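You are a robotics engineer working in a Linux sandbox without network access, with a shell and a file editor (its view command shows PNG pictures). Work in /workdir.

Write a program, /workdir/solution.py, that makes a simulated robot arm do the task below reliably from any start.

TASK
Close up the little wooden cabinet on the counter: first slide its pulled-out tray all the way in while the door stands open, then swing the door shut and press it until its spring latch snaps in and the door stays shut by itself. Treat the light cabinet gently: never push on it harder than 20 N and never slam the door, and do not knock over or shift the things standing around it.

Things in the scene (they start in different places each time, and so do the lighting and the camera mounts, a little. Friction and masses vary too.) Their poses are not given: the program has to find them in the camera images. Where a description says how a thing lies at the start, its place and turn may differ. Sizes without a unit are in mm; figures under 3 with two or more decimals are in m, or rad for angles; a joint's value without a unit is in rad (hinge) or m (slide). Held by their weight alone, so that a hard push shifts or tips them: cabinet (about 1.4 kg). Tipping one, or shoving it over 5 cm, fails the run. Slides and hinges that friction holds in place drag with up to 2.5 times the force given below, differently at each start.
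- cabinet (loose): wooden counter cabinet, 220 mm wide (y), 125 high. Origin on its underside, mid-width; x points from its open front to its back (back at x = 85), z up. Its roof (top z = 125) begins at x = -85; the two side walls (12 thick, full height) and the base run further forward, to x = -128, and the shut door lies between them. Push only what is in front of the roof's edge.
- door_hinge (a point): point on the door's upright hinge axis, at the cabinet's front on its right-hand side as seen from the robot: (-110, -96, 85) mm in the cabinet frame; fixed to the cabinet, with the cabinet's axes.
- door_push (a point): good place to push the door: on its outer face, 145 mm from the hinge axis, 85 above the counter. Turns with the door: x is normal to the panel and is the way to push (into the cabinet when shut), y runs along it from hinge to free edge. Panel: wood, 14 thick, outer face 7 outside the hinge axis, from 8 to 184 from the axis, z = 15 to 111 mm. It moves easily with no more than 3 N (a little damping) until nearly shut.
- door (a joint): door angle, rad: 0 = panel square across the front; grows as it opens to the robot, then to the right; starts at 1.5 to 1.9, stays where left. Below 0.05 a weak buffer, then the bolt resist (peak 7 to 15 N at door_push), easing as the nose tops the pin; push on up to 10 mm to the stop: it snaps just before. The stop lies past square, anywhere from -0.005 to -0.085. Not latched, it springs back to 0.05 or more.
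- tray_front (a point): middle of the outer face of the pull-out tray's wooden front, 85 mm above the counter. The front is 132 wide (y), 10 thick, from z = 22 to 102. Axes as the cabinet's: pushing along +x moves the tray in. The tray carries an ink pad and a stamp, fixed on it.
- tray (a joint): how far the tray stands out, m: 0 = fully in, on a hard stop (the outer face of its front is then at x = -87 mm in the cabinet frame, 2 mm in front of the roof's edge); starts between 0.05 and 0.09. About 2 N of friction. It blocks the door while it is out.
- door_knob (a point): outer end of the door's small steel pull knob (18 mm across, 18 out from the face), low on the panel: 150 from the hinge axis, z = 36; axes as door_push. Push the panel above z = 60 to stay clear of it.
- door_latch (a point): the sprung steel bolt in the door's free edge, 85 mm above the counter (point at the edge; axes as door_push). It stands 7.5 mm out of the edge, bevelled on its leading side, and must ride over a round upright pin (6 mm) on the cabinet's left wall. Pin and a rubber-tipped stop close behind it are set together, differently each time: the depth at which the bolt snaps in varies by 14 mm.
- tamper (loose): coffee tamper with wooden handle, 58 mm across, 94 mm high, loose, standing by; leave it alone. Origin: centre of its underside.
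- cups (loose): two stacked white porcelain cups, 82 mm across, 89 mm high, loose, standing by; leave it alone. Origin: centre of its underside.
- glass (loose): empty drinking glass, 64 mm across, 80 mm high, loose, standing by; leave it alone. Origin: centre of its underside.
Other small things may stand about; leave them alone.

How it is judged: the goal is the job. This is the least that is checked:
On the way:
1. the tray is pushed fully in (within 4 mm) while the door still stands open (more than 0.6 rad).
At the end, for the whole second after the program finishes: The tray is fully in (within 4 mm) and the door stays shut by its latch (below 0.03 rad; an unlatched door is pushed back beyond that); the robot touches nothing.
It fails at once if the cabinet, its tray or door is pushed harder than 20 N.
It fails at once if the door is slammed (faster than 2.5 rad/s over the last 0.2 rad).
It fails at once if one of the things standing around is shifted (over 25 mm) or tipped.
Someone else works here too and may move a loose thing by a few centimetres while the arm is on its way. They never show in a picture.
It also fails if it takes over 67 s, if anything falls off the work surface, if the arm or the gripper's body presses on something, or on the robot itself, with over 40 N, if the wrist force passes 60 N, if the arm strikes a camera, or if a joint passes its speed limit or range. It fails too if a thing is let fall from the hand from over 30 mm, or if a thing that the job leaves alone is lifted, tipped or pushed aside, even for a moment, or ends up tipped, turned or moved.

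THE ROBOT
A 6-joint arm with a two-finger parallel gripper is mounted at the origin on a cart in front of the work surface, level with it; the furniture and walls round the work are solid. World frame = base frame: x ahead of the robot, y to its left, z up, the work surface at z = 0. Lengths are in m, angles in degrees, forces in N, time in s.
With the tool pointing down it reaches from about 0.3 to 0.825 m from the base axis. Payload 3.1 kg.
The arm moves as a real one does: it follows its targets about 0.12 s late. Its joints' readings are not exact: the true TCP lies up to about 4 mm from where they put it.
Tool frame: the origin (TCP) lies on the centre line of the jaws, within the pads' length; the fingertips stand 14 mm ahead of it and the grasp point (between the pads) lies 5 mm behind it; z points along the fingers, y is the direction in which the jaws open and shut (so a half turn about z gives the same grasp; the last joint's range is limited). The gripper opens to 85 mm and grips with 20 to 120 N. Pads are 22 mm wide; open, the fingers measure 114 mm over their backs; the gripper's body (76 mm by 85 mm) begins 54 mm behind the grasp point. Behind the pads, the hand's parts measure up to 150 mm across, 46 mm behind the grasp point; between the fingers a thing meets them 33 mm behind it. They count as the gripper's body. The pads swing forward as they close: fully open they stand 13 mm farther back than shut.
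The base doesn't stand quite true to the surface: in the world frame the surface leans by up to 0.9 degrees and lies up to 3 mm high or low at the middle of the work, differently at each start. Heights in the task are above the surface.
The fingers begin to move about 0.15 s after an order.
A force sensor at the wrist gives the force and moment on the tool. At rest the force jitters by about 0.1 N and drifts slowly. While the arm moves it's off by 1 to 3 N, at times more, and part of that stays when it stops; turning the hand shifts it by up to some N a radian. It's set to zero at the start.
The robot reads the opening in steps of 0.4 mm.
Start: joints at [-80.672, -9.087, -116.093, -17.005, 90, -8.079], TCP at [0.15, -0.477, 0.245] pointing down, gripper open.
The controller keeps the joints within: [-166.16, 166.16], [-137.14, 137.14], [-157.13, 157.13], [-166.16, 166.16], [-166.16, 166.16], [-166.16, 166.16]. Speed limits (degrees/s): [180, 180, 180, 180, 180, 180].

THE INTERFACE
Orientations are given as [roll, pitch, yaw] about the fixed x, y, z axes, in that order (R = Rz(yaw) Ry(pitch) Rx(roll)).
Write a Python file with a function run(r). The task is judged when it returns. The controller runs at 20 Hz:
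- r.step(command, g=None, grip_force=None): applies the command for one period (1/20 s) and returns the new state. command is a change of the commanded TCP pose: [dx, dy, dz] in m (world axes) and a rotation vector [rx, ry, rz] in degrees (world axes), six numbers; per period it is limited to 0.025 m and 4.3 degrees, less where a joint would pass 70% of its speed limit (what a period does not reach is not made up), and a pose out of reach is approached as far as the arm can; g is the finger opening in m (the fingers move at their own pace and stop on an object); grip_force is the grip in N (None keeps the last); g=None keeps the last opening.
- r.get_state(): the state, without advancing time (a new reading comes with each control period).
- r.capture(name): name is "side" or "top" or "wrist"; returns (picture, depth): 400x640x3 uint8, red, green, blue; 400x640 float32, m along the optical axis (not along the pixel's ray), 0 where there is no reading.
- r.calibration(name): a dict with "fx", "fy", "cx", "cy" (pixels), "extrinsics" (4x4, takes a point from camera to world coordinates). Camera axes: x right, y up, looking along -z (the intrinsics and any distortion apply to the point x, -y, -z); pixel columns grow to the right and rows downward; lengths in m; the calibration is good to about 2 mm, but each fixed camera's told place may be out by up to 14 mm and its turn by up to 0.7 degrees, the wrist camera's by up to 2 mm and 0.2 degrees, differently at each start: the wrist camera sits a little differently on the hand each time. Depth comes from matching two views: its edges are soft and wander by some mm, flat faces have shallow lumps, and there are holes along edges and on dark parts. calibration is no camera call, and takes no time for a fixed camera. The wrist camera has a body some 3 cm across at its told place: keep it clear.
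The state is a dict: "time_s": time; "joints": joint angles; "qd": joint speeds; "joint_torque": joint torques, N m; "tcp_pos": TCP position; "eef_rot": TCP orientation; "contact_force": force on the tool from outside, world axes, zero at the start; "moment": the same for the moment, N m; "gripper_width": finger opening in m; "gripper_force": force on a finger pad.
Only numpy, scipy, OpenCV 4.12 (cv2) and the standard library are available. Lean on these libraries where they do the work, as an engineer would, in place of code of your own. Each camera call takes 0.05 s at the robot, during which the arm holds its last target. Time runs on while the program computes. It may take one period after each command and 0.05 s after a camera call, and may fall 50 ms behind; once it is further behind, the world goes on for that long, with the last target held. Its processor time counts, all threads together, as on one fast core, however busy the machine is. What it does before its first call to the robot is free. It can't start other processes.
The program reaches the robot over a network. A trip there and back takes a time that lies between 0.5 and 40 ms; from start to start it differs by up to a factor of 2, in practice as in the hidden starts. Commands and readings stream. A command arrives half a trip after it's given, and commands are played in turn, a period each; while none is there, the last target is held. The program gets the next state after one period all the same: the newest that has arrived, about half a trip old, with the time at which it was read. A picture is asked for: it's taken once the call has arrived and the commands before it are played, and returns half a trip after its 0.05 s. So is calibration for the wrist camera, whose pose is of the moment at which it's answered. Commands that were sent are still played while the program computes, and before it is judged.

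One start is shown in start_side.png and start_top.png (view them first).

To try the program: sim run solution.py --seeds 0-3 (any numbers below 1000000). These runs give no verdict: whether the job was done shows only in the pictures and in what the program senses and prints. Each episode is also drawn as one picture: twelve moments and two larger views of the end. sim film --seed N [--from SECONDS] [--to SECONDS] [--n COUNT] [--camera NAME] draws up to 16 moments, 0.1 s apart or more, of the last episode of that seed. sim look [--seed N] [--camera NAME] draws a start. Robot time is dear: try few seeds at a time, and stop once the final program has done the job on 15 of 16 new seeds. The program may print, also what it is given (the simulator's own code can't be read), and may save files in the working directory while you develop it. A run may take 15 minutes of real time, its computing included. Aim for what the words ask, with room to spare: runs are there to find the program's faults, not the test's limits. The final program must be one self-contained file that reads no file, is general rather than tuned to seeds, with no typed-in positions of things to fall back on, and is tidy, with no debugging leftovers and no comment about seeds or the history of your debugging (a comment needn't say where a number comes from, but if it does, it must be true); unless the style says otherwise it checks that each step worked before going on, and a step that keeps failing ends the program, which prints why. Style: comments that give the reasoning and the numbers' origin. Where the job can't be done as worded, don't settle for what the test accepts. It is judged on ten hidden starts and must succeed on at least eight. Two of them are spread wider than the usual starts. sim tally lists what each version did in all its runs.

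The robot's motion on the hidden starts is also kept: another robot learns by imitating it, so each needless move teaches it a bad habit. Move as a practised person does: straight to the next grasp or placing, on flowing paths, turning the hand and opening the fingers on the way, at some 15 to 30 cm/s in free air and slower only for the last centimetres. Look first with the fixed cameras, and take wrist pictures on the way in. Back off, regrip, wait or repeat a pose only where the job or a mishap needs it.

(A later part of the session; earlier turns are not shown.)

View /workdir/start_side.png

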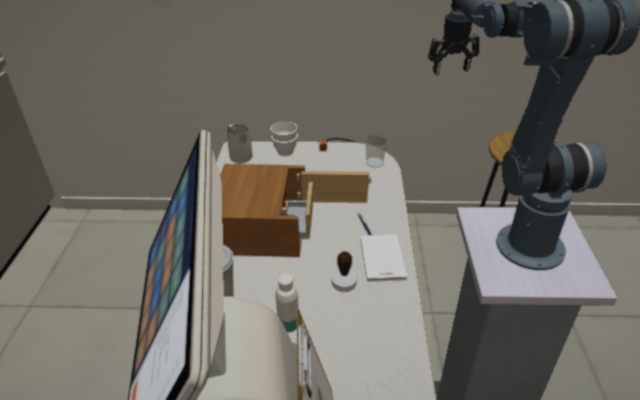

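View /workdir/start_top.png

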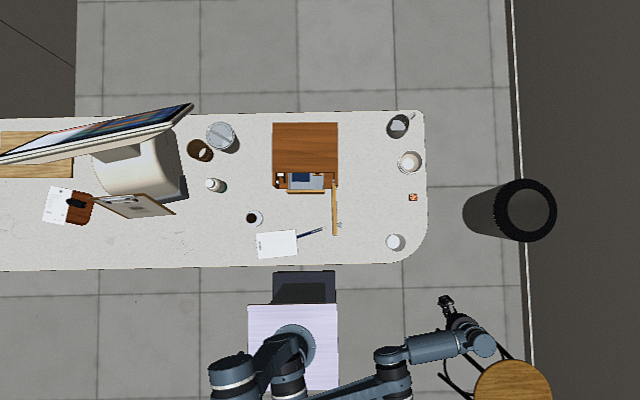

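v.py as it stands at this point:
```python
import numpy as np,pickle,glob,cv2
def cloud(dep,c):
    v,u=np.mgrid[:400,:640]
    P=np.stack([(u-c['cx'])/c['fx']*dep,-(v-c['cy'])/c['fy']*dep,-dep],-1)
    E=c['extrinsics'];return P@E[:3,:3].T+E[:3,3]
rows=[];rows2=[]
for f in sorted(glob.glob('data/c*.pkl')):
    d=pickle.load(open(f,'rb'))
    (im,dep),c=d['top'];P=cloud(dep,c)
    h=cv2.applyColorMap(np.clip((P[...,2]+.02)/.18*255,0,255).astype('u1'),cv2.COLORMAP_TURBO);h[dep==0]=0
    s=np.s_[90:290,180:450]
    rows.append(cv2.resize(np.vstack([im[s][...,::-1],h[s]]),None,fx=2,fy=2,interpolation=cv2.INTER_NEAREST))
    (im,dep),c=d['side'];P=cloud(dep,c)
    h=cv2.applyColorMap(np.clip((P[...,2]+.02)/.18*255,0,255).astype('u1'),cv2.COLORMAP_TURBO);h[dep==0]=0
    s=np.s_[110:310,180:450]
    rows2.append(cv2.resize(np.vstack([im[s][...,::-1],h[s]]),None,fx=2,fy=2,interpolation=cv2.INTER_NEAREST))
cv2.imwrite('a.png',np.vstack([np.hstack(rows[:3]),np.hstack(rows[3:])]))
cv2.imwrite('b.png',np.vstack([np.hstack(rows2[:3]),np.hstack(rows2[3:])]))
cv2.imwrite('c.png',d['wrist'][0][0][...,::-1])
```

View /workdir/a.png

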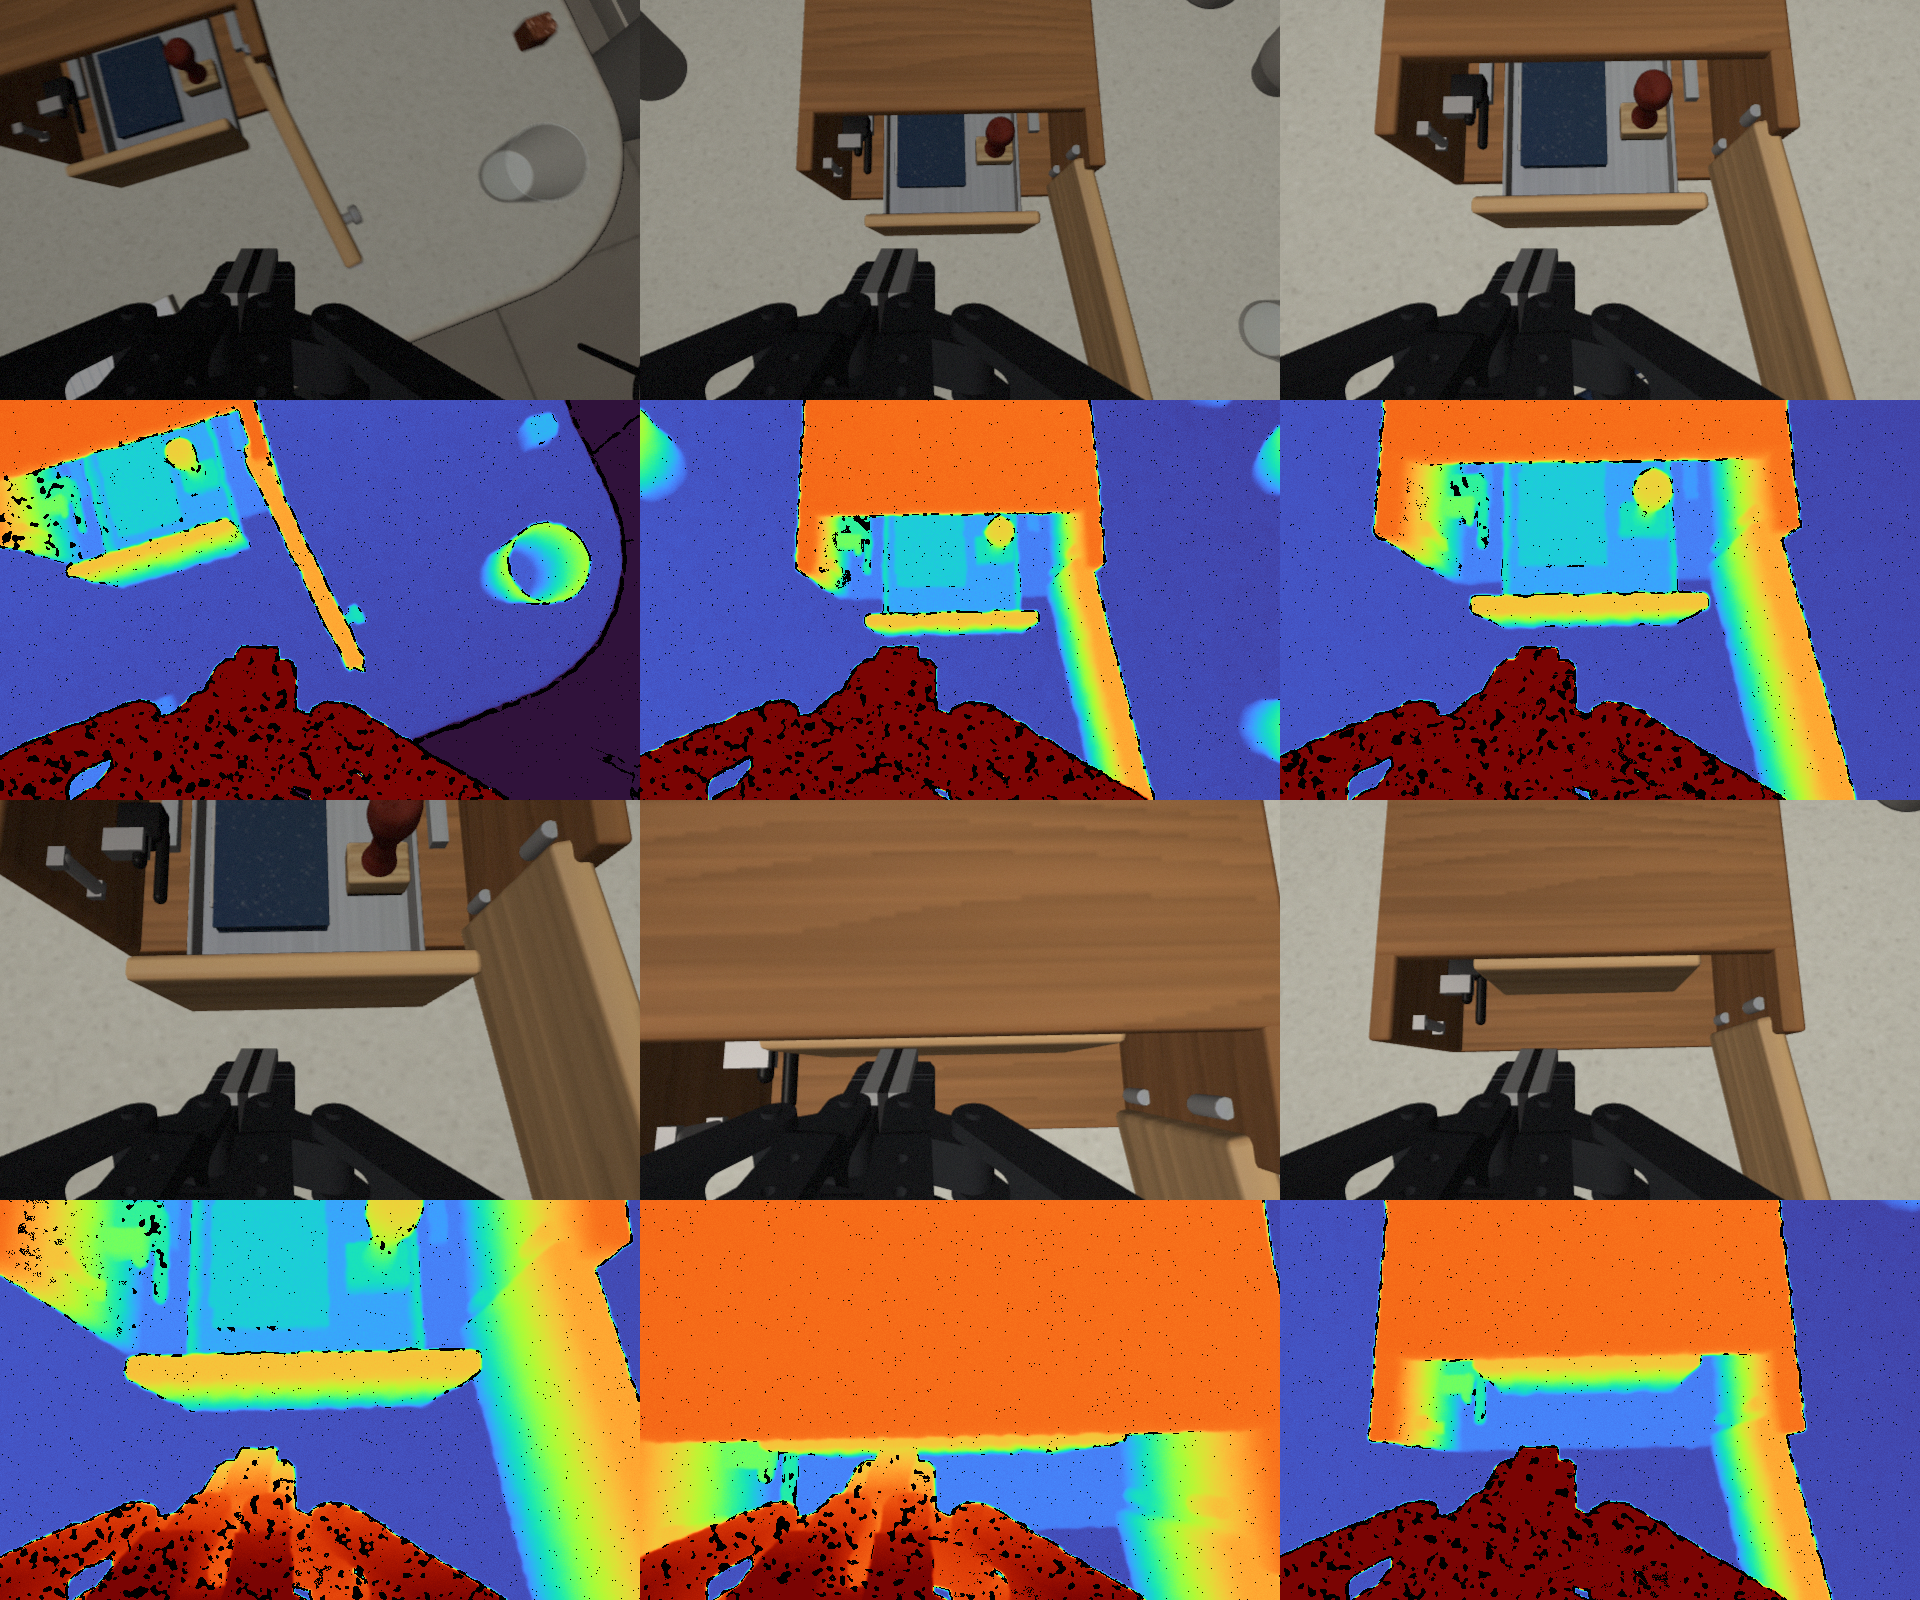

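```bash
cd /workdir; cat > fk.py <<'E'
import numpy as np,pickle,glob
from scipy.spatial.transform import Rotation as Ro
from scipy.optimize import least_squares
L=pickle.load(open('data/e1_1000.pkl','rb'))[0]
q=np.radians([s['joints'] for _,_,s in L]);p=np.array([s['tcp_pos'] for _,_,s in L]);R=Ro.from_euler('xyz',[s['eef_rot'] for _,_,s in L],degrees=True)
z=R.apply([0,0,1])
def f(a):
    h,l1,l2,l3,d,l4,r0=a
    a1=q[:,1];a2=a1-q[:,2];a3=a2+q[:,3]
    r=r0+l1*np.sin(a1)+l2*np.sin(a2)+l3*np.sin(a3); zz=h+l1*np.cos(a1)+l2*np.cos(a2)+l3*np.cos(a3)
    c,s=np.cos(q[:,0]),np.sin(q[:,0])
    return (np.c_[r*c-d*s,r*s+d*c,zz]+l4*z-p).ravel()
o=least_squares(f,[.2,.4,.3,.1,.07,.25,0]);print(o.x.round(4),abs(o.fun).max())
E
python3 fk.py
cat > per1.py <<'E'
import numpy as np, cv2
from scipy.spatial import cKDTree
from scipy.spatial.transform import Rotation as Ro
ROOF=.125
OUT=np.array([(85,110),(85,-110),(-128,-110),(-128,-98),(-85,-98),(-85,98),(-128,98),(-128,110)])*1e-3
HINGE=np.array([-.110,-.096])
def rot2(a): return np.array([[np.cos(a),-np.sin(a)],[np.sin(a),np.cos(a)]])
def cloud(dep,c,E,s):
    v,u=np.mgrid[:400:s,:640:s]; d=dep[::s,::s]
    P=np.stack([(u-c['cx'])/c['fx']*d,-(v-c['cy'])/c['fy']*d,-d],-1)
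    return P@E[:3,:3].T+E[:3,3], d>0
def outline():
    pts,nrm=[],[]
    for a,b in zip(OUT,np.roll(OUT,-1,0)):
        l=np.linalg.norm(b-a);n=int(l/.001)
        pts.append(a+np.outer((np.arange(n)+.5)/n,b-a)); nrm.append(np.tile([-(b-a)[1]/l,(b-a)[0]/l],(n,1)))
    return np.vstack(pts),np.vstack(nrm)
OP,ON=outline();TREE=cKDTree(OP)
def fit(P,ok,o,yaw,dbg=None):
    S=P[ok][::7]; S=S[np.hypot(*(S[:,:2]-o).T)<.35]
    A=np.c_[S[:,:2]-o,np.ones(len(S))]; w=np.zeros(3); o0=o.copy()
    for tol in(.025,.01,.005,.003):
        t=S[:,2]-ROOF*(S[:,2]>.06); m=abs(t-A@w)<tol; w=np.linalg.lstsq(A[m],t[m],rcond=None)[0]
    H=P[...,2]-((P[...,:2]-o)@w[:2]+w[2])
    top=(ok&(abs(H-ROOF)<.006)).astype('u1')
    top=cv2.morphologyEx(top,cv2.MORPH_CLOSE,np.ones((3,3)))
    low=cv2.dilate((ok&(H<ROOF-.006)).astype('u1'),np.ones((5,5)))
    edge=(top>cv2.erode(top,np.ones((3,3))))&(low>0)&ok&(abs(H-ROOF)<.006)
    X=P[edge][:,:2]
    for tol in(.03,.02,.01,.006,.004,.003,.003):
        Q=(X-o)@rot2(yaw); d,i=TREE.query(Q); n=ON[i]; e=((Q-OP[i])*n).sum(1)
        wt=1/np.sqrt(1+(2*d/tol)**2)*(d<2*tol)
        J=np.c_[n,n[:,1]*Q[:,0]-n[:,0]*Q[:,1]]
        s=np.linalg.lstsq(J*wt[:,None],e*wt,rcond=None)[0]
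        o=o+rot2(yaw)@s[:2]; yaw+=s[2]
    Q=np.c_[(P[ok][:,:2]-o)@rot2(yaw),H[ok]]
    return o,yaw,w,Q,(X-o)@rot2(yaw),e
if __name__=='__main__':
    import pickle,sys,time
    np.set_printoptions(precision=2,suppress=True,linewidth=200)
    L,I,o0,yaw0=pickle.load(open(sys.argv[1],'rb'))
    ts=[s['time_s'] for *_,s in L]; ss=[s for *_,s in L]
    for it in I: ts+= [it[4]['time_s']]; ss+=[it[4]]
    k=np.argsort(ts);ts=np.array(ts)[k];X=np.array([np.r_[s['tcp_pos'],s['eef_rot']] for s in ss])[k];X[:,3]%=360
    ims=[]
    for n,(im,dep),c,s0,s1,s2,k in I:
        if n!='wrist' or k==0: continue
        def T(x):
            M=np.eye(4);M[:3,3]=x[:3];M[:3,:3]=Ro.from_euler('xyz',x[3:],degrees=True).as_matrix();return M
        HE=np.linalg.inv(T(np.r_[s2['tcp_pos'],s2['eef_rot']]))@c['extrinsics']
        for dt in ((0,.025,.05,.075) if k<60 else (0,)):
            E=T(np.array([np.interp(s1['time_s']-dt,ts,X[:,j]) for j in range(6)]))@HE
            t=time.time()
            P,ok=cloud(dep,c,E,2); ok&=dep[::2,::2]>.145
            o,yaw,w,Q,e,ee=fit(P,ok,o0,yaw0)
            f=Q[(abs(Q[:,1])<.05)&(Q[:,2]>.06)&(Q[:,2]<.092)&(Q[:,0]<-.08)&(Q[:,0]>-.2)]
            print(k,dt,o*1e3,np.degrees(yaw).round(2),w*1e3,len(e),(ee.std()*1e3).round(2),np.percentile(f[:,0],[10,50])*1e3 if len(f) else 0,round(time.time()-t,3))
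        g=np.zeros((500,400,3),'u1'); px=lambda p:(np.c_[200-p[:,1]*1400,130-p[:,0]*1000*1.4-60]).astype(int)
        for pts,col in((Q[(Q[:,2]>.05)&(Q[:,2]<.095)],(255,100,0)),(OP,(0,255,0)),(e,(0,0,255))):
            u=px(pts);u=u[(u>=0).all(1)&(u<[400,500]).all(1)];g[u[:,1],u[:,0]]=col
        ims.append(g)
    ims+= [ims[0]*0]*(10-len(ims))
    cv2.imwrite('a.png',np.vstack([np.hstack(ims[:5]),np.hstack(ims[5:10])]))
E
python3 per1.py data/e1_1000.pkl
```

View /workdir/a.png

```text
[ 0.2342  0.338   0.3563  0.2077  0.0703  0.2185 -0.    ] 1.9727283695480935e-10
40 0 [692.28 -78.97] -3.78 [ 5.18  2.35 -3.63] 220 1.07 [-166.61 -165.58] 0.047
40 0.025 [688.58 -87.61] -4.57 [ 0.73  5.2  -4.82] 220 1.08 [-166.83 -165.79] 0.03
40 0.05 [684.96 -94.84] -5.38 [-3.76  8.12 -6.  ] 220 1.85 [-167.06 -166.  ] 0.026
40 0.075 [681.63 -99.  ] -6.23 [-8.04 11.39 -7.13] 220 2.38 [-167.32 -166.22] 0.024
46 0 [691.51 -83.24] -4.08 [ 2.19  2.32 -4.36] 355 10.74 [-166.91 -166.02] 0.028
46 0.025 [688.38 -89.89] -4.72 [-0.56  4.57 -4.89] 355 10.74 [-167.02 -166.14] 0.027
46 0.05 [685.24 -96.43] -5.35 [-3.3   6.91 -5.42] 355 10.74 [-167.12 -166.3 ] 0.029
46 0.075 [ 682.17 -102.94] -5.98 [-5.61  9.18 -5.6 ] 355 10.75 [-167.22 -166.41] 0.028
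52 0 [689.38 -89.6 ] -4.61 [ 0.02  4.33 -4.6 ] 387 17.42 [-166.78 -165.86] 0.03
52 0.025 [687.39 -93.02] -4.93 [-1.51  5.49 -4.97] 387 17.42 [-166.86 -165.94] 0.031
52 0.05 [685.38 -96.39] -5.25 [-3.01  6.68 -5.34] 387 17.42 [-166.93 -166.01] 0.029
52 0.075 [683.25 -99.82] -5.59 [-4.59  7.96 -5.74] 387 17.42 [-167.   -166.09] 0.028
66 0 [685.63 -96.3 ] -5.24 [-2.75  6.52 -5.23] 394 18.13 [-166.89 -165.83] 0.031
90 0 [685.01 -95.79] -5.19 [-3.16  6.76 -5.39] 425 12.45 [-166.77 -166.12] 0.031
114 0 [697.73 -88.41] -6.34 [ 65.19 -16.53  10.24] 0 nan [-178.79 -177.74] 0.026
194 0 [697.73 -88.41] -6.34 [3.76 8.59 9.81] 0 nan [-102.9   -97.93] 0.014
215 0 [697.73 -88.41] -6.34 [217.25 -26.62  32.89] 0 nan [-98.76 -97.21] 0.021
236 0 [686.45 -96.21] -5.21 [-2.61  6.5  -5.32] 560 4.44 [-87.9  -87.33] 0.032
numpy/_core/_methods.py:222: RuntimeWarning: Degrees of freedom <= 0 for slice
  ret = _var(a, axis=axis, dtype=dtype, out=out, ddof=ddof,
numpy/_core/_methods.py:180: RuntimeWarning: invalid value encountered in divide
  arrmean = um.true_divide(arrmean, div, out=arrmean,
numpy/_core/_methods.py:214: RuntimeWarning: invalid value encountered in scalar divide
  ret = ret.dtype.type(ret / rcount)
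```

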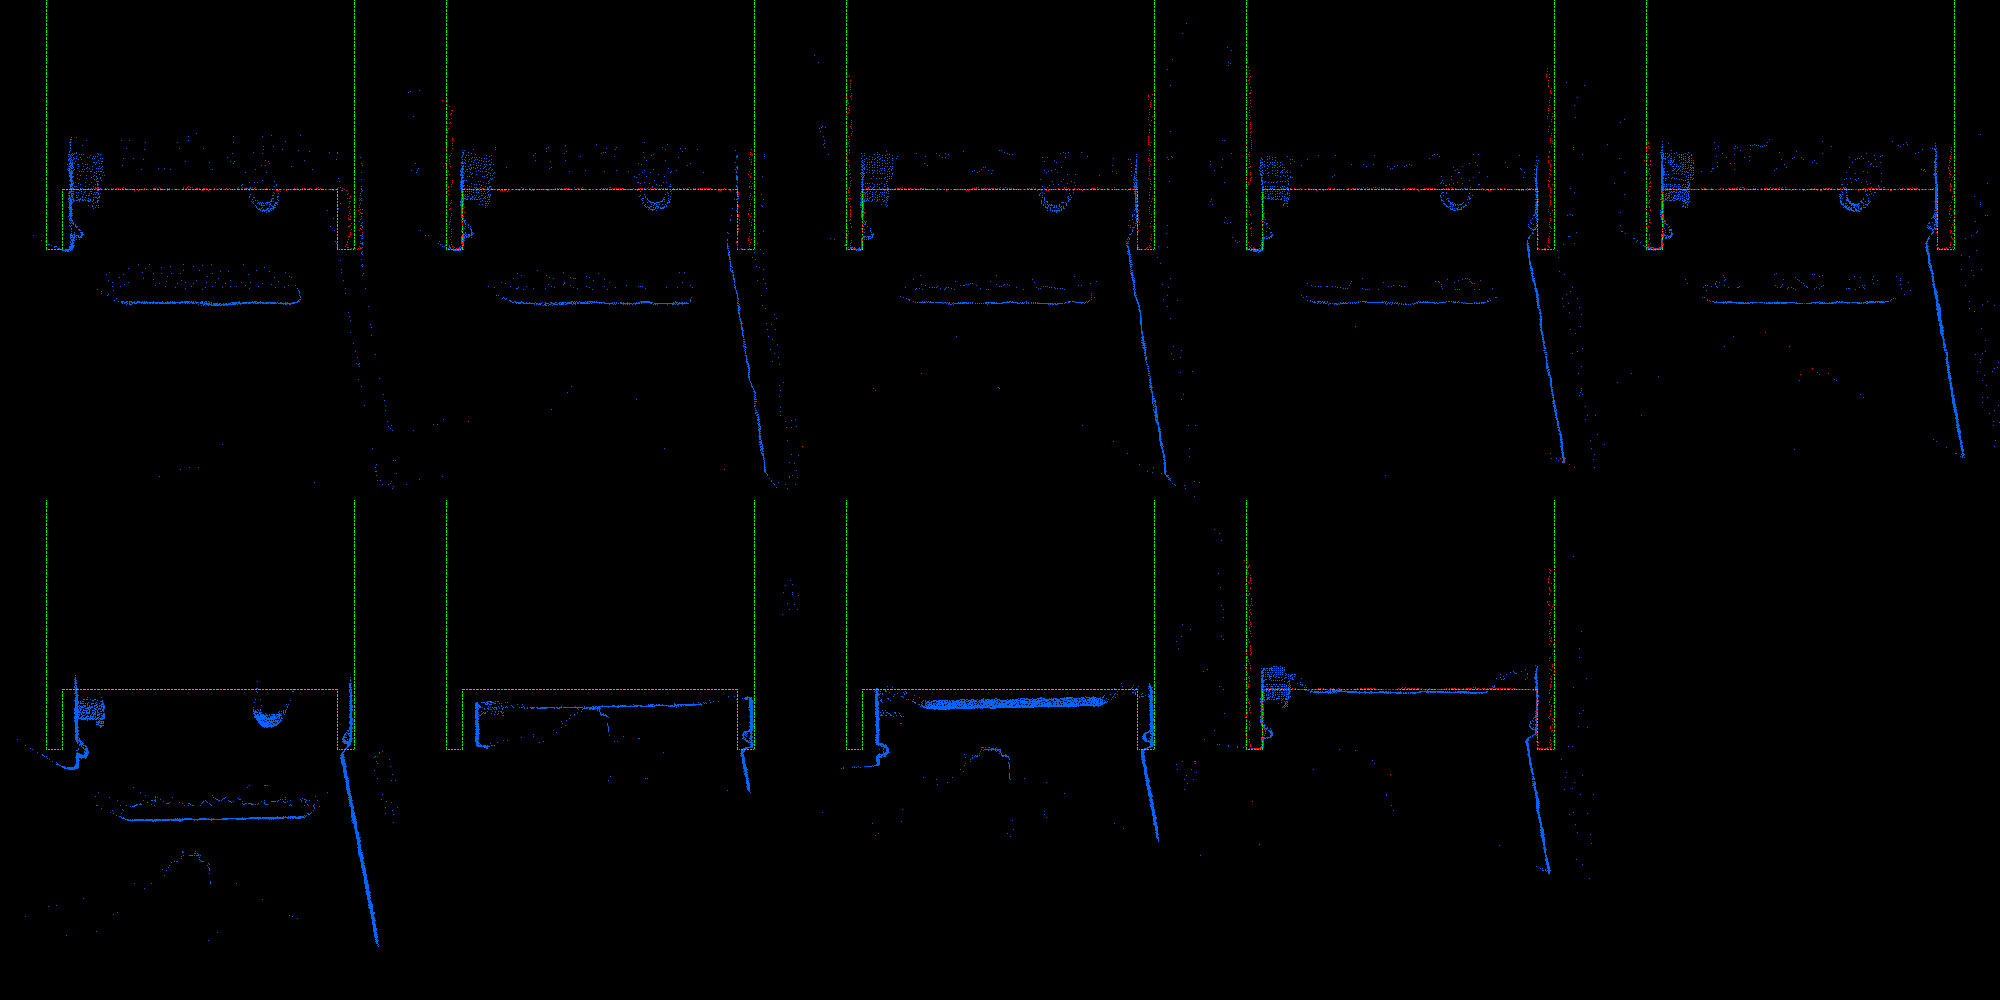

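```bash
cd /workdir; cat > solution.py <<'E'
"""Close the counter cabinet: push its tray in, swing the door shut, latch it."""
from dataclasses import dataclass

import cv2
import numpy as np
from scipy.interpolate import BSpline
from scipy.spatial import cKDTree
from scipy.spatial.transform import Rotation, Slerp

cv2.setNumThreads(1)

# The cabinet in its own frame, from the task's description (m, rad).
ROOF_Z = 0.125
OUTLINE = 1e-3 * np.array([(85, 110), (85, -110), (-128, -110), (-128, -98),
                           (-85, -98), (-85, 98), (-128, 98), (-128, 110)])
TRAY_HOME_X = -0.087
HINGE = np.array([-0.110, -0.096])
DOOR_HALF, DOOR_TOP = 0.007, 0.111

PERIOD = 0.05
TIP_AHEAD = 0.014
TIP_RADIUS = 0.011
FREE_SPEED, ACCEL, TURN_RATE = 0.28, 0.6, 65.0
CREEP = 0.012


class Failure(Exception):
    """The job cannot go on; the message says why."""


class Bump(Exception):
    """The hand met more force than the move allows."""


def rot2(angle):
    c, s = np.cos(angle), np.sin(angle)
    return np.array([[c, -s], [s, c]])


def rigid(rotation, position):
    matrix = np.eye(4)
    matrix[:3, :3], matrix[:3, 3] = rotation.as_matrix(), position
    return matrix


def apply(matrix, points):
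    return points @ matrix[:3, :3].T + matrix[:3, 3]


# ---------------------------------------------------------------- seeing

@dataclass
class Cabinet:
    pose: np.ndarray
    tray: float
    door: float
    points: np.ndarray

    @property
    def yaw(self):
        return np.arctan2(self.pose[1, 0], self.pose[0, 0])

    def world(self, point):
        return apply(self.pose, np.asarray(point))

    def local(self, point):
        return apply(np.linalg.inv(self.pose), point)


def sample_outline():
    points, normals = [], []
    for a, b in zip(OUTLINE, np.roll(OUTLINE, -1, axis=0)):
        length = np.linalg.norm(b - a)
        n = round(length / 0.001)
        points.append(a + np.outer((np.arange(n) + 0.5) / n, b - a))
        normals.append(np.tile([a[1] - b[1], b[0] - a[0]], (n, 1)) / length)
    return np.vstack(points), np.vstack(normals)


EDGE_POINTS, EDGE_NORMALS = sample_outline()
EDGE_TREE = cKDTree(EDGE_POINTS)
CELL, TEMPLATE_HALF = 0.005, 38


def camera_points(depth, calibration, stride):
    rows, cols = np.mgrid[:depth.shape[0]:stride, :depth.shape[1]:stride]
    d = depth[::stride, ::stride]
    return np.dstack([(cols - calibration["cx"]) / calibration["fx"] * d,
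                      (calibration["cy"] - rows) / calibration["fy"] * d, -d]), d > 0


def counter_frame(points):
    points = points[::max(1, len(points) // 4000)]
    ground = points[:, 2] - ROOF_Z * (points[:, 2] > ROOF_Z / 2)
    design = np.c_[points[:, :2], np.ones(len(points))]
    plane = np.array([0, 0, np.median(ground)])
    for tolerance in (0.02, 0.01, 0.005, 0.003):
        near = abs(ground - design @ plane) < tolerance
        plane = np.linalg.lstsq(design[near], ground[near], rcond=None)[0]
    return rigid(Rotation.from_rotvec([plane[1], -plane[0], 0]), [0, 0, plane[2]])


def match_roof(xy, on_roof, low, high, yaws):
    origin = low - TEMPLATE_HALF * CELL
    shape = ((high - low) / CELL).astype(int) + 2 * TEMPLATE_HALF + 1
    cells = np.round((xy - origin) / CELL).astype(int)
    inside = ((cells >= 0) & (cells < shape)).all(axis=1)
    grid = np.zeros(shape, np.float32)
    grid[tuple(cells[inside & ~on_roof].T)] = -1
    grid[tuple(cells[inside & on_roof].T)] = 1
    best = (-np.inf,)
    for yaw in yaws:
        corners = OUTLINE @ rot2(yaw).T / CELL + TEMPLATE_HALF
        roof = np.zeros((2 * TEMPLATE_HALF + 1,) * 2, np.float32)
        cv2.fillPoly(roof, [np.round(corners[:, ::-1]).astype(np.int32)], 1)
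        template = 2 * roof - cv2.dilate(roof, np.ones((9, 9)))
        _, score, _, (col, row) = cv2.minMaxLoc(cv2.matchTemplate(grid, template, cv2.TM_CCORR))
        if score > best[0]:
            best = score, low + CELL * np.array([row, col]), yaw
    return best[1:]


def fit_outline(edge, centre, yaw, noise):
    for tolerance in (0.008, 0.008, 0.005, noise, noise):
        local = (edge - centre) @ rot2(yaw)
        distance, nearest = EDGE_TREE.query(local)
        normal = EDGE_NORMALS[nearest]
        error = ((local - EDGE_POINTS[nearest]) * normal).sum(axis=1)
        weight = (distance < 2 * tolerance) / np.hypot(1, 2 * distance / tolerance)
        jacobian = np.c_[normal, normal[:, 1] * local[:, 0] - normal[:, 0] * local[:, 1]]
        step = np.linalg.lstsq(jacobian * weight[:, None], error * weight, rcond=None)[0]
        centre, yaw = centre + rot2(yaw) @ step[:2], yaw + step[2]
    fitted = nearest[distance < 1.5 * noise]
    sides = abs(EDGE_NORMALS[fitted]).sum(axis=0)
    return (centre, yaw) if sides.min() >= 15 and len(fitted) > 0.5 * (distance < 0.02).sum() else None


def measure_tray(points):
    x, y, z = points.T
    front = x[(abs(y) < 0.05) & (z > 0.065) & (z < 0.098) & (x > -0.21) & (x < -0.075)]
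    if len(front) < 15:
        return np.nan
    return TRAY_HOME_X - np.median(front[front < np.percentile(front, 10) + 0.008])


def measure_door(points, noise):
    arm = points[:, :2] - HINGE
    radius = np.hypot(*arm.T)
    keep = ((radius > 0.05) & (radius < 0.175) & (arm[:, 0] < 0.02)
            & (points[:, 2] > 0.06) & (points[:, 2] < DOOR_TOP + 0.004))
    stride = max(1, keep.sum() // 800)
    arm, above = arm[keep][::stride], points[keep, 2][::stride, None] - DOOR_TOP

    def support(angles, tolerance):
        across = abs(arm @ [np.cos(angles), np.sin(angles)]) - DOOR_HALF
        along = arm @ [-np.sin(angles), np.cos(angles)]
        miss = np.maximum(across, above) / tolerance
        return (np.maximum(0, 1 - miss ** 2) * (along > 0)).sum(axis=0)

    angles = np.arange(-0.12, 2.3, 0.03)
    angles = angles[support(angles, 0.006).argmax()] + np.arange(-0.04, 0.04, 0.002)
    score = support(angles, noise)
    return angles[score.argmax()] if score.max() > 20 else np.nan


def find_cabinet(points, valid, noise, prior=None):
    if prior is None:
        low, high, yaws = np.array([0.35, -0.5]), np.array([0.9, 0.5]), np.arange(-72, 73, 6)
    else:
        low, high = prior.pose[:2, 3] - 0.08, prior.pose[:2, 3] + 0.08
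        yaws = np.degrees(prior.yaw) + np.arange(-20, 21, 5)
    x, y, z = np.moveaxis(points, 2, 0)
    valid = (valid & (z > -0.05) & (z < ROOF_Z + 0.04) & (x > low[0] - 0.28) & (x < high[0] + 0.15)
             & (y > low[1] - 0.3) & (y < high[1] + 0.2))
    if valid.sum() < 500:
        return None
    counter = counter_frame(points[valid])
    level = apply(np.linalg.inv(counter), points)
    roof = valid & (abs(level[..., 2] - ROOF_Z) < 2 * noise)
    lower = valid & (level[..., 2] < ROOF_Z - 2 * noise)
    centre, yaw = match_roof(level[roof | lower, :2], roof[roof | lower], low, high, np.radians(yaws))
    solid = cv2.morphologyEx(roof.astype(np.uint8), cv2.MORPH_CLOSE, np.ones((3, 3)))
    edge = (roof & (cv2.erode(solid, np.ones((3, 3))) == 0)
            & (cv2.dilate(lower.astype(np.uint8), np.ones((5, 5))) > 0))
    fit = fit_outline(level[edge, :2], centre, yaw, noise) if edge.sum() > 30 else None
    if fit is None:
        return None
    pose = counter @ rigid(Rotation.from_euler("z", fit[1]), [*fit[0], 0])
    local = apply(np.linalg.inv(pose), points[valid])
    return Cabinet(pose, measure_tray(local), measure_door(local, noise), local)


# ---------------------------------------------------------------- moving

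def attitude(yaw, tilt):
    return Rotation.from_euler("xyz", [180, -tilt, yaw], degrees=True)


def tcp_pose(state):
    return Rotation.from_euler("xyz", state["eef_rot"], degrees=True), state["tcp_pos"]


def wrist_reach(tip, yaw, tilt):
    fingers = attitude(yaw, tilt).apply([0, 0, 1])
    wrist = tip - (0.2185 + TIP_AHEAD) * fingers
    base = np.arctan2(wrist[1], wrist[0]) - np.arcsin(0.0703 / np.hypot(*wrist[:2]))
    axis = np.array([-np.sin(base), np.cos(base), 0])
    link = np.cross(fingers, axis)
    return np.linalg.norm(wrist - 0.2077 * link / np.linalg.norm(link) - 0.0703 * axis - [0, 0, 0.2342])


def waypoint(cabinet, point, yaw, tilt, speed):
    tip, yaw = cabinet.world(point), np.degrees(cabinet.yaw) + yaw
    while tilt > 0 and wrist_reach(tip, yaw, tilt) < 0.18:
        tilt -= 1
    return np.r_[tip, yaw, tilt, speed]


def curve(waypoints):
    n = len(waypoints)
    degree = min(2, n - 1)
    knots = np.r_[[0] * degree, np.linspace(0, 1, n - degree + 1), [1] * degree]
    return BSpline(knots, np.array(waypoints), degree)


def timing(path, start_speed, end_speed):
    u = np.linspace(0, 1, 300)
    rows = path(u)
    legs = np.diff(rows, axis=0)
    length = np.linalg.norm(legs[:, :3], axis=1) + 1e-9
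    heading = legs[:, :3] / length[:, None]
    bend = np.linalg.norm(np.diff(heading, axis=0), axis=1) / length[1:] + 1e-9
    turn = np.linalg.norm(legs[1:, 3:5], axis=1) / length[1:] + 1e-9
    speed = np.r_[start_speed, np.minimum.reduce([rows[1:-1, 5], np.sqrt(ACCEL / bend), TURN_RATE / turn]), end_speed]
    for i in range(1, len(u)):
        speed[i] = min(speed[i], np.sqrt(speed[i - 1] ** 2 + 2 * ACCEL * length[i - 1]))
    for i in range(len(u) - 2, -1, -1):
        speed[i] = min(speed[i], np.sqrt(speed[i + 1] ** 2 + 2 * ACCEL * length[i]))
    time = np.r_[0, np.cumsum(2 * length / (speed[1:] + speed[:-1]))]
    steps = max(1, round(time[-1] / PERIOD))
    return np.interp(np.linspace(0, time[-1], steps + 1)[1:], time, u)


class Arm:
    def __init__(self, robot):
        self.robot = robot
        self.mount = robot.calibration("wrist")
        self.states = [robot.get_state()]
        self.rotation, self.position = tcp_pose(self.state)
        self.camera_in_tool = np.linalg.inv(rigid(self.rotation, self.position)) @ self.mount["extrinsics"]
        self.row = np.r_[self.tip, self.state["eef_rot"][2], 0, FREE_SPEED]
        self.zero = np.zeros(3)

    @property
    def state(self):
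        return self.states[-1]

    @property
    def tip(self):
        rotation, position = tcp_pose(self.state)
        return position + rotation.apply([0, 0, TIP_AHEAD])

    @property
    def force(self):
        return self.state["contact_force"] - self.zero

    def command(self, row):
        rotation = attitude(*row[3:5])
        position = row[:3] - rotation.apply([0, 0, TIP_AHEAD])
        change = np.r_[position - self.position, (rotation * self.rotation.inv()).as_rotvec(degrees=True)]
        self.states.append(self.robot.step(change, g=0.0))
        self.row, self.rotation, self.position = row, rotation, position

    def nudge(self, shift):
        self.command(self.row + np.r_[shift, 0, 0, 0])

    def look_top(self, prior=None):
        calibration = self.robot.calibration("top")
        points, valid = camera_points(self.robot.capture("top")[1], calibration, 1)
        return find_cabinet(apply(calibration["extrinsics"], points), valid, 0.005, prior)

    def look_wrist(self, prior):
        depth = self.robot.capture("wrist")[1]
        self.states.append(self.robot.get_state())
        recent = list({s["time_s"]: s for s in self.states[-6:]}.values())
        times = [s["time_s"] for s in recent]
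        taken = max(times[0], times[-1] - PERIOD)
        rotations, positions = zip(*map(tcp_pose, recent))
        tool = rigid(Slerp(times, Rotation.concatenate(rotations))(taken),
                     [np.interp(taken, times, axis) for axis in np.transpose(positions)])
        points, valid = camera_points(depth, self.mount, 3)
        points = apply(self.camera_in_tool, points)
        hand = (abs(points[..., 0]) < 0.03) & (abs(points[..., 1]) < 0.08) & (points[..., 2] < 0.02)
        return find_cabinet(apply(tool, points), valid & ~hand, 0.003, prior)


class Job:
    def __init__(self, robot):
        self.arm = Arm(robot)
        self.cabinet = self.arm.look_top()
        self.report("top")

    def report(self, label):
        c = self.cabinet
        print(label, round(self.arm.state["time_s"], 2), (c.pose[:3, 3] * 1e3).round(1), np.degrees(c.yaw).round(1), round(c.tray * 1e3, 1), round(c.door, 3))

    def look(self):
        seen = self.arm.look_wrist(self.cabinet)
        if seen is None:
            print("no fit")
            return
        if np.isnan(seen.tray):
            seen.tray = self.cabinet.tray
        if np.isnan(seen.door):
            seen.door = self.cabinet.door
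        self.cabinet = seen
        self.report("wrist")

    def follow(self, plan, start_speed=0.0, end_speed=0.0, looks=(), limit=12):
        arm, looks = self.arm, list(looks)
        start = np.r_[arm.row[:5], FREE_SPEED]
        path = curve([start] + plan())
        schedule = timing(path, start_speed, end_speed)
        offset, fade = np.zeros(6), []
        for i, u in enumerate(schedule):
            arm.command(path(u) + offset * (fade.pop() if fade else 0))
            if np.linalg.norm(arm.force) > limit:
                raise Bump
            if looks and looks[0](self.cabinet.local(arm.row[:3])):
                looks.pop(0)
                self.look()
                path = curve([start] + plan())
                offset = arm.row - path(u)
                steps = min(10, len(schedule) - 1 - i)
                fade = list(0.5 - 0.5 * np.cos(np.pi * np.arange(steps) / steps))

    def tray_plan(self):
        c = self.cabinet
        front = TRAY_HOME_X - c.tray - TIP_RADIUS
        return [waypoint(c, (front - 0.045, 0.0, 0.27), 0, 25, FREE_SPEED),
                waypoint(c, (front - 0.035, 0.0, 0.08), 0, 25, 0.15),
                waypoint(c, (front, 0.0, 0.08), 0, 25, 0.05),
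                waypoint(c, (TRAY_HOME_X - TIP_RADIUS - 0.008, 0.0, 0.08), 0, 25, 0.10)]

    def push_tray(self):
        arm = self.arm
        self.follow(self.tray_plan, end_speed=CREEP, looks=[lambda p: p[1] > -0.09, lambda p: p[2] < 0.16])
        inward = self.cabinet.pose[:3, 0]
        drag = np.median([-s["contact_force"] @ inward for s in arm.states[-8:]])
        while self.cabinet.local(arm.tip)[0] < TRAY_HOME_X - TIP_RADIUS + 0.007:
            arm.nudge(inward * CREEP * PERIOD)
            if -arm.force @ inward > drag + 2.5:
                break
        print("tray", drag, -arm.force @ inward, self.cabinet.local(arm.tip))

    def beside_door(self, angle, radius, gap, z):
        return (*(HINGE + rot2(angle) @ [-DOOR_HALF - TIP_RADIUS - gap, radius]), z)

    def door_plan(self):
        c = self.cabinet
        radius = 0.145
        rows = [waypoint(c, (-0.15, 0, 0.095), 0, 25, 0.2),
                waypoint(c, (-0.175, -0.01, 0.175), 0, 25, FREE_SPEED),
                waypoint(c, self.beside_door(c.door, radius, 0.028, 0.17), 20, 20, FREE_SPEED),
                waypoint(c, self.beside_door(c.door, radius, 0.028, 0.095), 25, 20, 0.12),
                waypoint(c, self.beside_door(c.door, radius, 0.0, 0.095), 25, 20, 0.05)]
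        for f in np.linspace(0, 1, 9)[1:]:
            angle = c.door + f * (0.11 - c.door)
            rows.append(waypoint(c, self.beside_door(angle, radius + f * 0.01, 0, 0.095 - 0.02 * f), 25 + 5 * f, 20 + 10 * f, 0.16))
        return rows

    def shut_door(self):
        arm = self.arm
        self.follow(self.door_plan, end_speed=CREEP, looks=[lambda p: p[2] > 0.145])
        inward = self.cabinet.pose[:3, 0]
        print("latch from", len(arm.states), arm.state["time_s"])
        while self.cabinet.local(arm.tip)[0] < -0.128 + 0.022:
            arm.nudge(inward * CREEP * PERIOD)
            if np.linalg.norm(arm.force) > 17:
                break
        self.follow(lambda: [waypoint(self.cabinet, (-0.16, 0.05, 0.08), 30, 30, 0.2),
                             waypoint(self.cabinet, (-0.19, 0.02, 0.17), 15, 25, 0.2)], limit=30)
        self.look()


def run(r):
    job = Job(r)
    job.push_tray()
    job.shut_door()
E
cat > dev.py <<'E'
import sys,os,pickle,time,numpy as np
sys.path.insert(0,'/workdir')
import solution
class Rec:
    def __init__(s,r): s.r=r; s.log=[]; s.caps=[]
    def step(s,c,g=None,grip_force=None):
        st=s.r.step(c,g=g,grip_force=grip_force); s.log.append((np.array(c),st)); return st
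    def get_state(s): return s.r.get_state()
    def calibration(s,n): return s.r.calibration(n)
    def capture(s,n):
        x=s.r.capture(n); s.caps.append((n,x,len(s.log))); return x
def run(r):
    rec=Rec(r); fits=[]; f=solution.find_cabinet
    def wrap(*a,**k):
        t=time.process_time(); c=f(*a,**k); fits.append((a,c,len(rec.log),time.process_time()-t)); return c
    solution.find_cabinet=wrap
    try: solution.run(rec)
    finally:
        solution.find_cabinet=f
        name='data/r_%d.pkl'%os.getpid(); print(name,[round(x[3],3) for x in fits])
        pickle.dump((rec.log,rec.caps,fits),open(name,'wb'))
E
cat > t1.py <<'E'
import solution as S,pickle,glob,time,numpy as np
from scipy.spatial.transform import Rotation as Ro
for f in sorted(glob.glob('data/c*.pkl')):
    (im,dep),c=pickle.load(open(f,'rb'))['top']
    t=time.time();P,v=S.camera_points(dep,c,1);k=S.find_cabinet(S.apply(c['extrinsics'],P),v,.005)
    print(k and (k.pose[:3,3].round(3),np.degrees(k.yaw).round(1),k.tray,k.door),time.time()-t)
L,I,o,y=pickle.load(open('data/e1_1000.pkl','rb'))
for n,(im,dep),c,s0,s1,s2,i in I[1:]:
    if n=='side':continue
    t=time.time();P,v=S.camera_points(dep,c,1 if n=='top' else 3)
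    if n=='wrist': v&=P[...,2]<-.15
    k=S.find_cabinet(S.apply(c['extrinsics'],P),v,.005 if n=='top' else .003,None if i==0 else k0)
    if i==0:k0=k
    print(n,i,k and (k.pose[:3,3].round(4),np.degrees(k.yaw).round(1),k.tray,k.door),time.time()-t)
E
OMP_NUM_THREADS=1 python3 t1.py
```

```text
(array([ 0.706, -0.082,  0.014]), np.float64(-5.1), np.float64(0.08093925720727643), np.float64(1.78)) 0.16651535034179688
(array([ 0.634, -0.135,  0.007]), np.float64(19.9), np.float64(0.060287975655417464), np.float64(1.43)) 0.10164403915405273
(array([ 0.706, -0.187,  0.007]), np.float64(-9.7), np.float64(0.08836207696458928), np.float64(1.784)) 0.08636951446533203
(array([ 0.697, -0.015, -0.004]), np.float64(30.9), np.float64(0.06141281925688774), np.float64(1.572)) 0.10184741020202637
(array([ 0.727, -0.017, -0.015]), np.float64(12.2), np.float64(0.06670802345864699), np.float64(1.614)) 0.08954071998596191
(array([ 0.728, -0.074, -0.008]), np.float64(-6.0), np.float64(0.06813957127424938), np.float64(1.608)) 0.08722186088562012
top 0 (array([ 0.7039, -0.0942,  0.0136]), np.float64(-7.2), np.float64(0.08011134343532819), np.float64(1.7539999999999998)) 0.13798165321350098
wrist 40 (array([ 0.6942, -0.0753, -0.0034]), np.float64(-3.5), np.float64(0.07911096169660667), np.float64(1.7479999999999998)) 0.029979467391967773
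wrist 46 (array([ 0.6939, -0.079 , -0.0039]), np.float64(-3.7), np.float64(0.07947364536807586), np.float64(1.7379999999999998)) 0.030440568923950195
wrist 52 (array([ 0.6908, -0.087 , -0.0045]), np.float64(-4.4), np.float64(0.07938803332511432), np.float64(1.7359999999999998)) 0.03134751319885254
wrist 66 (array([ 0.6854, -0.0954, -0.0052]), np.float64(-5.2), np.float64(0.0791031920610906), np.float64(1.7359999999999998)) 0.030517101287841797
top 66 (array([ 0.7014, -0.0945,  0.0136]), np.float64(-7.4), np.float64(0.07739278879569403), np.float64(1.776)) 0.0732870101928711
wrist 90 (array([ 0.6846, -0.0952, -0.0055]), np.float64(-5.2), np.float64(0.07912973158644096), np.float64(1.7379999999999998)) 0.03441119194030762
wrist 114 None 0.020759105682373047
wrist 194 None 0.017845630645751953
wrist 215 None 0.018852949142456055
wrist 236 (array([ 0.6862, -0.0953, -0.0054]), np.float64(-5.1), np.float64(0.00025755240467881246), np.float64(1.7359999999999998)) 0.031226158142089844
```

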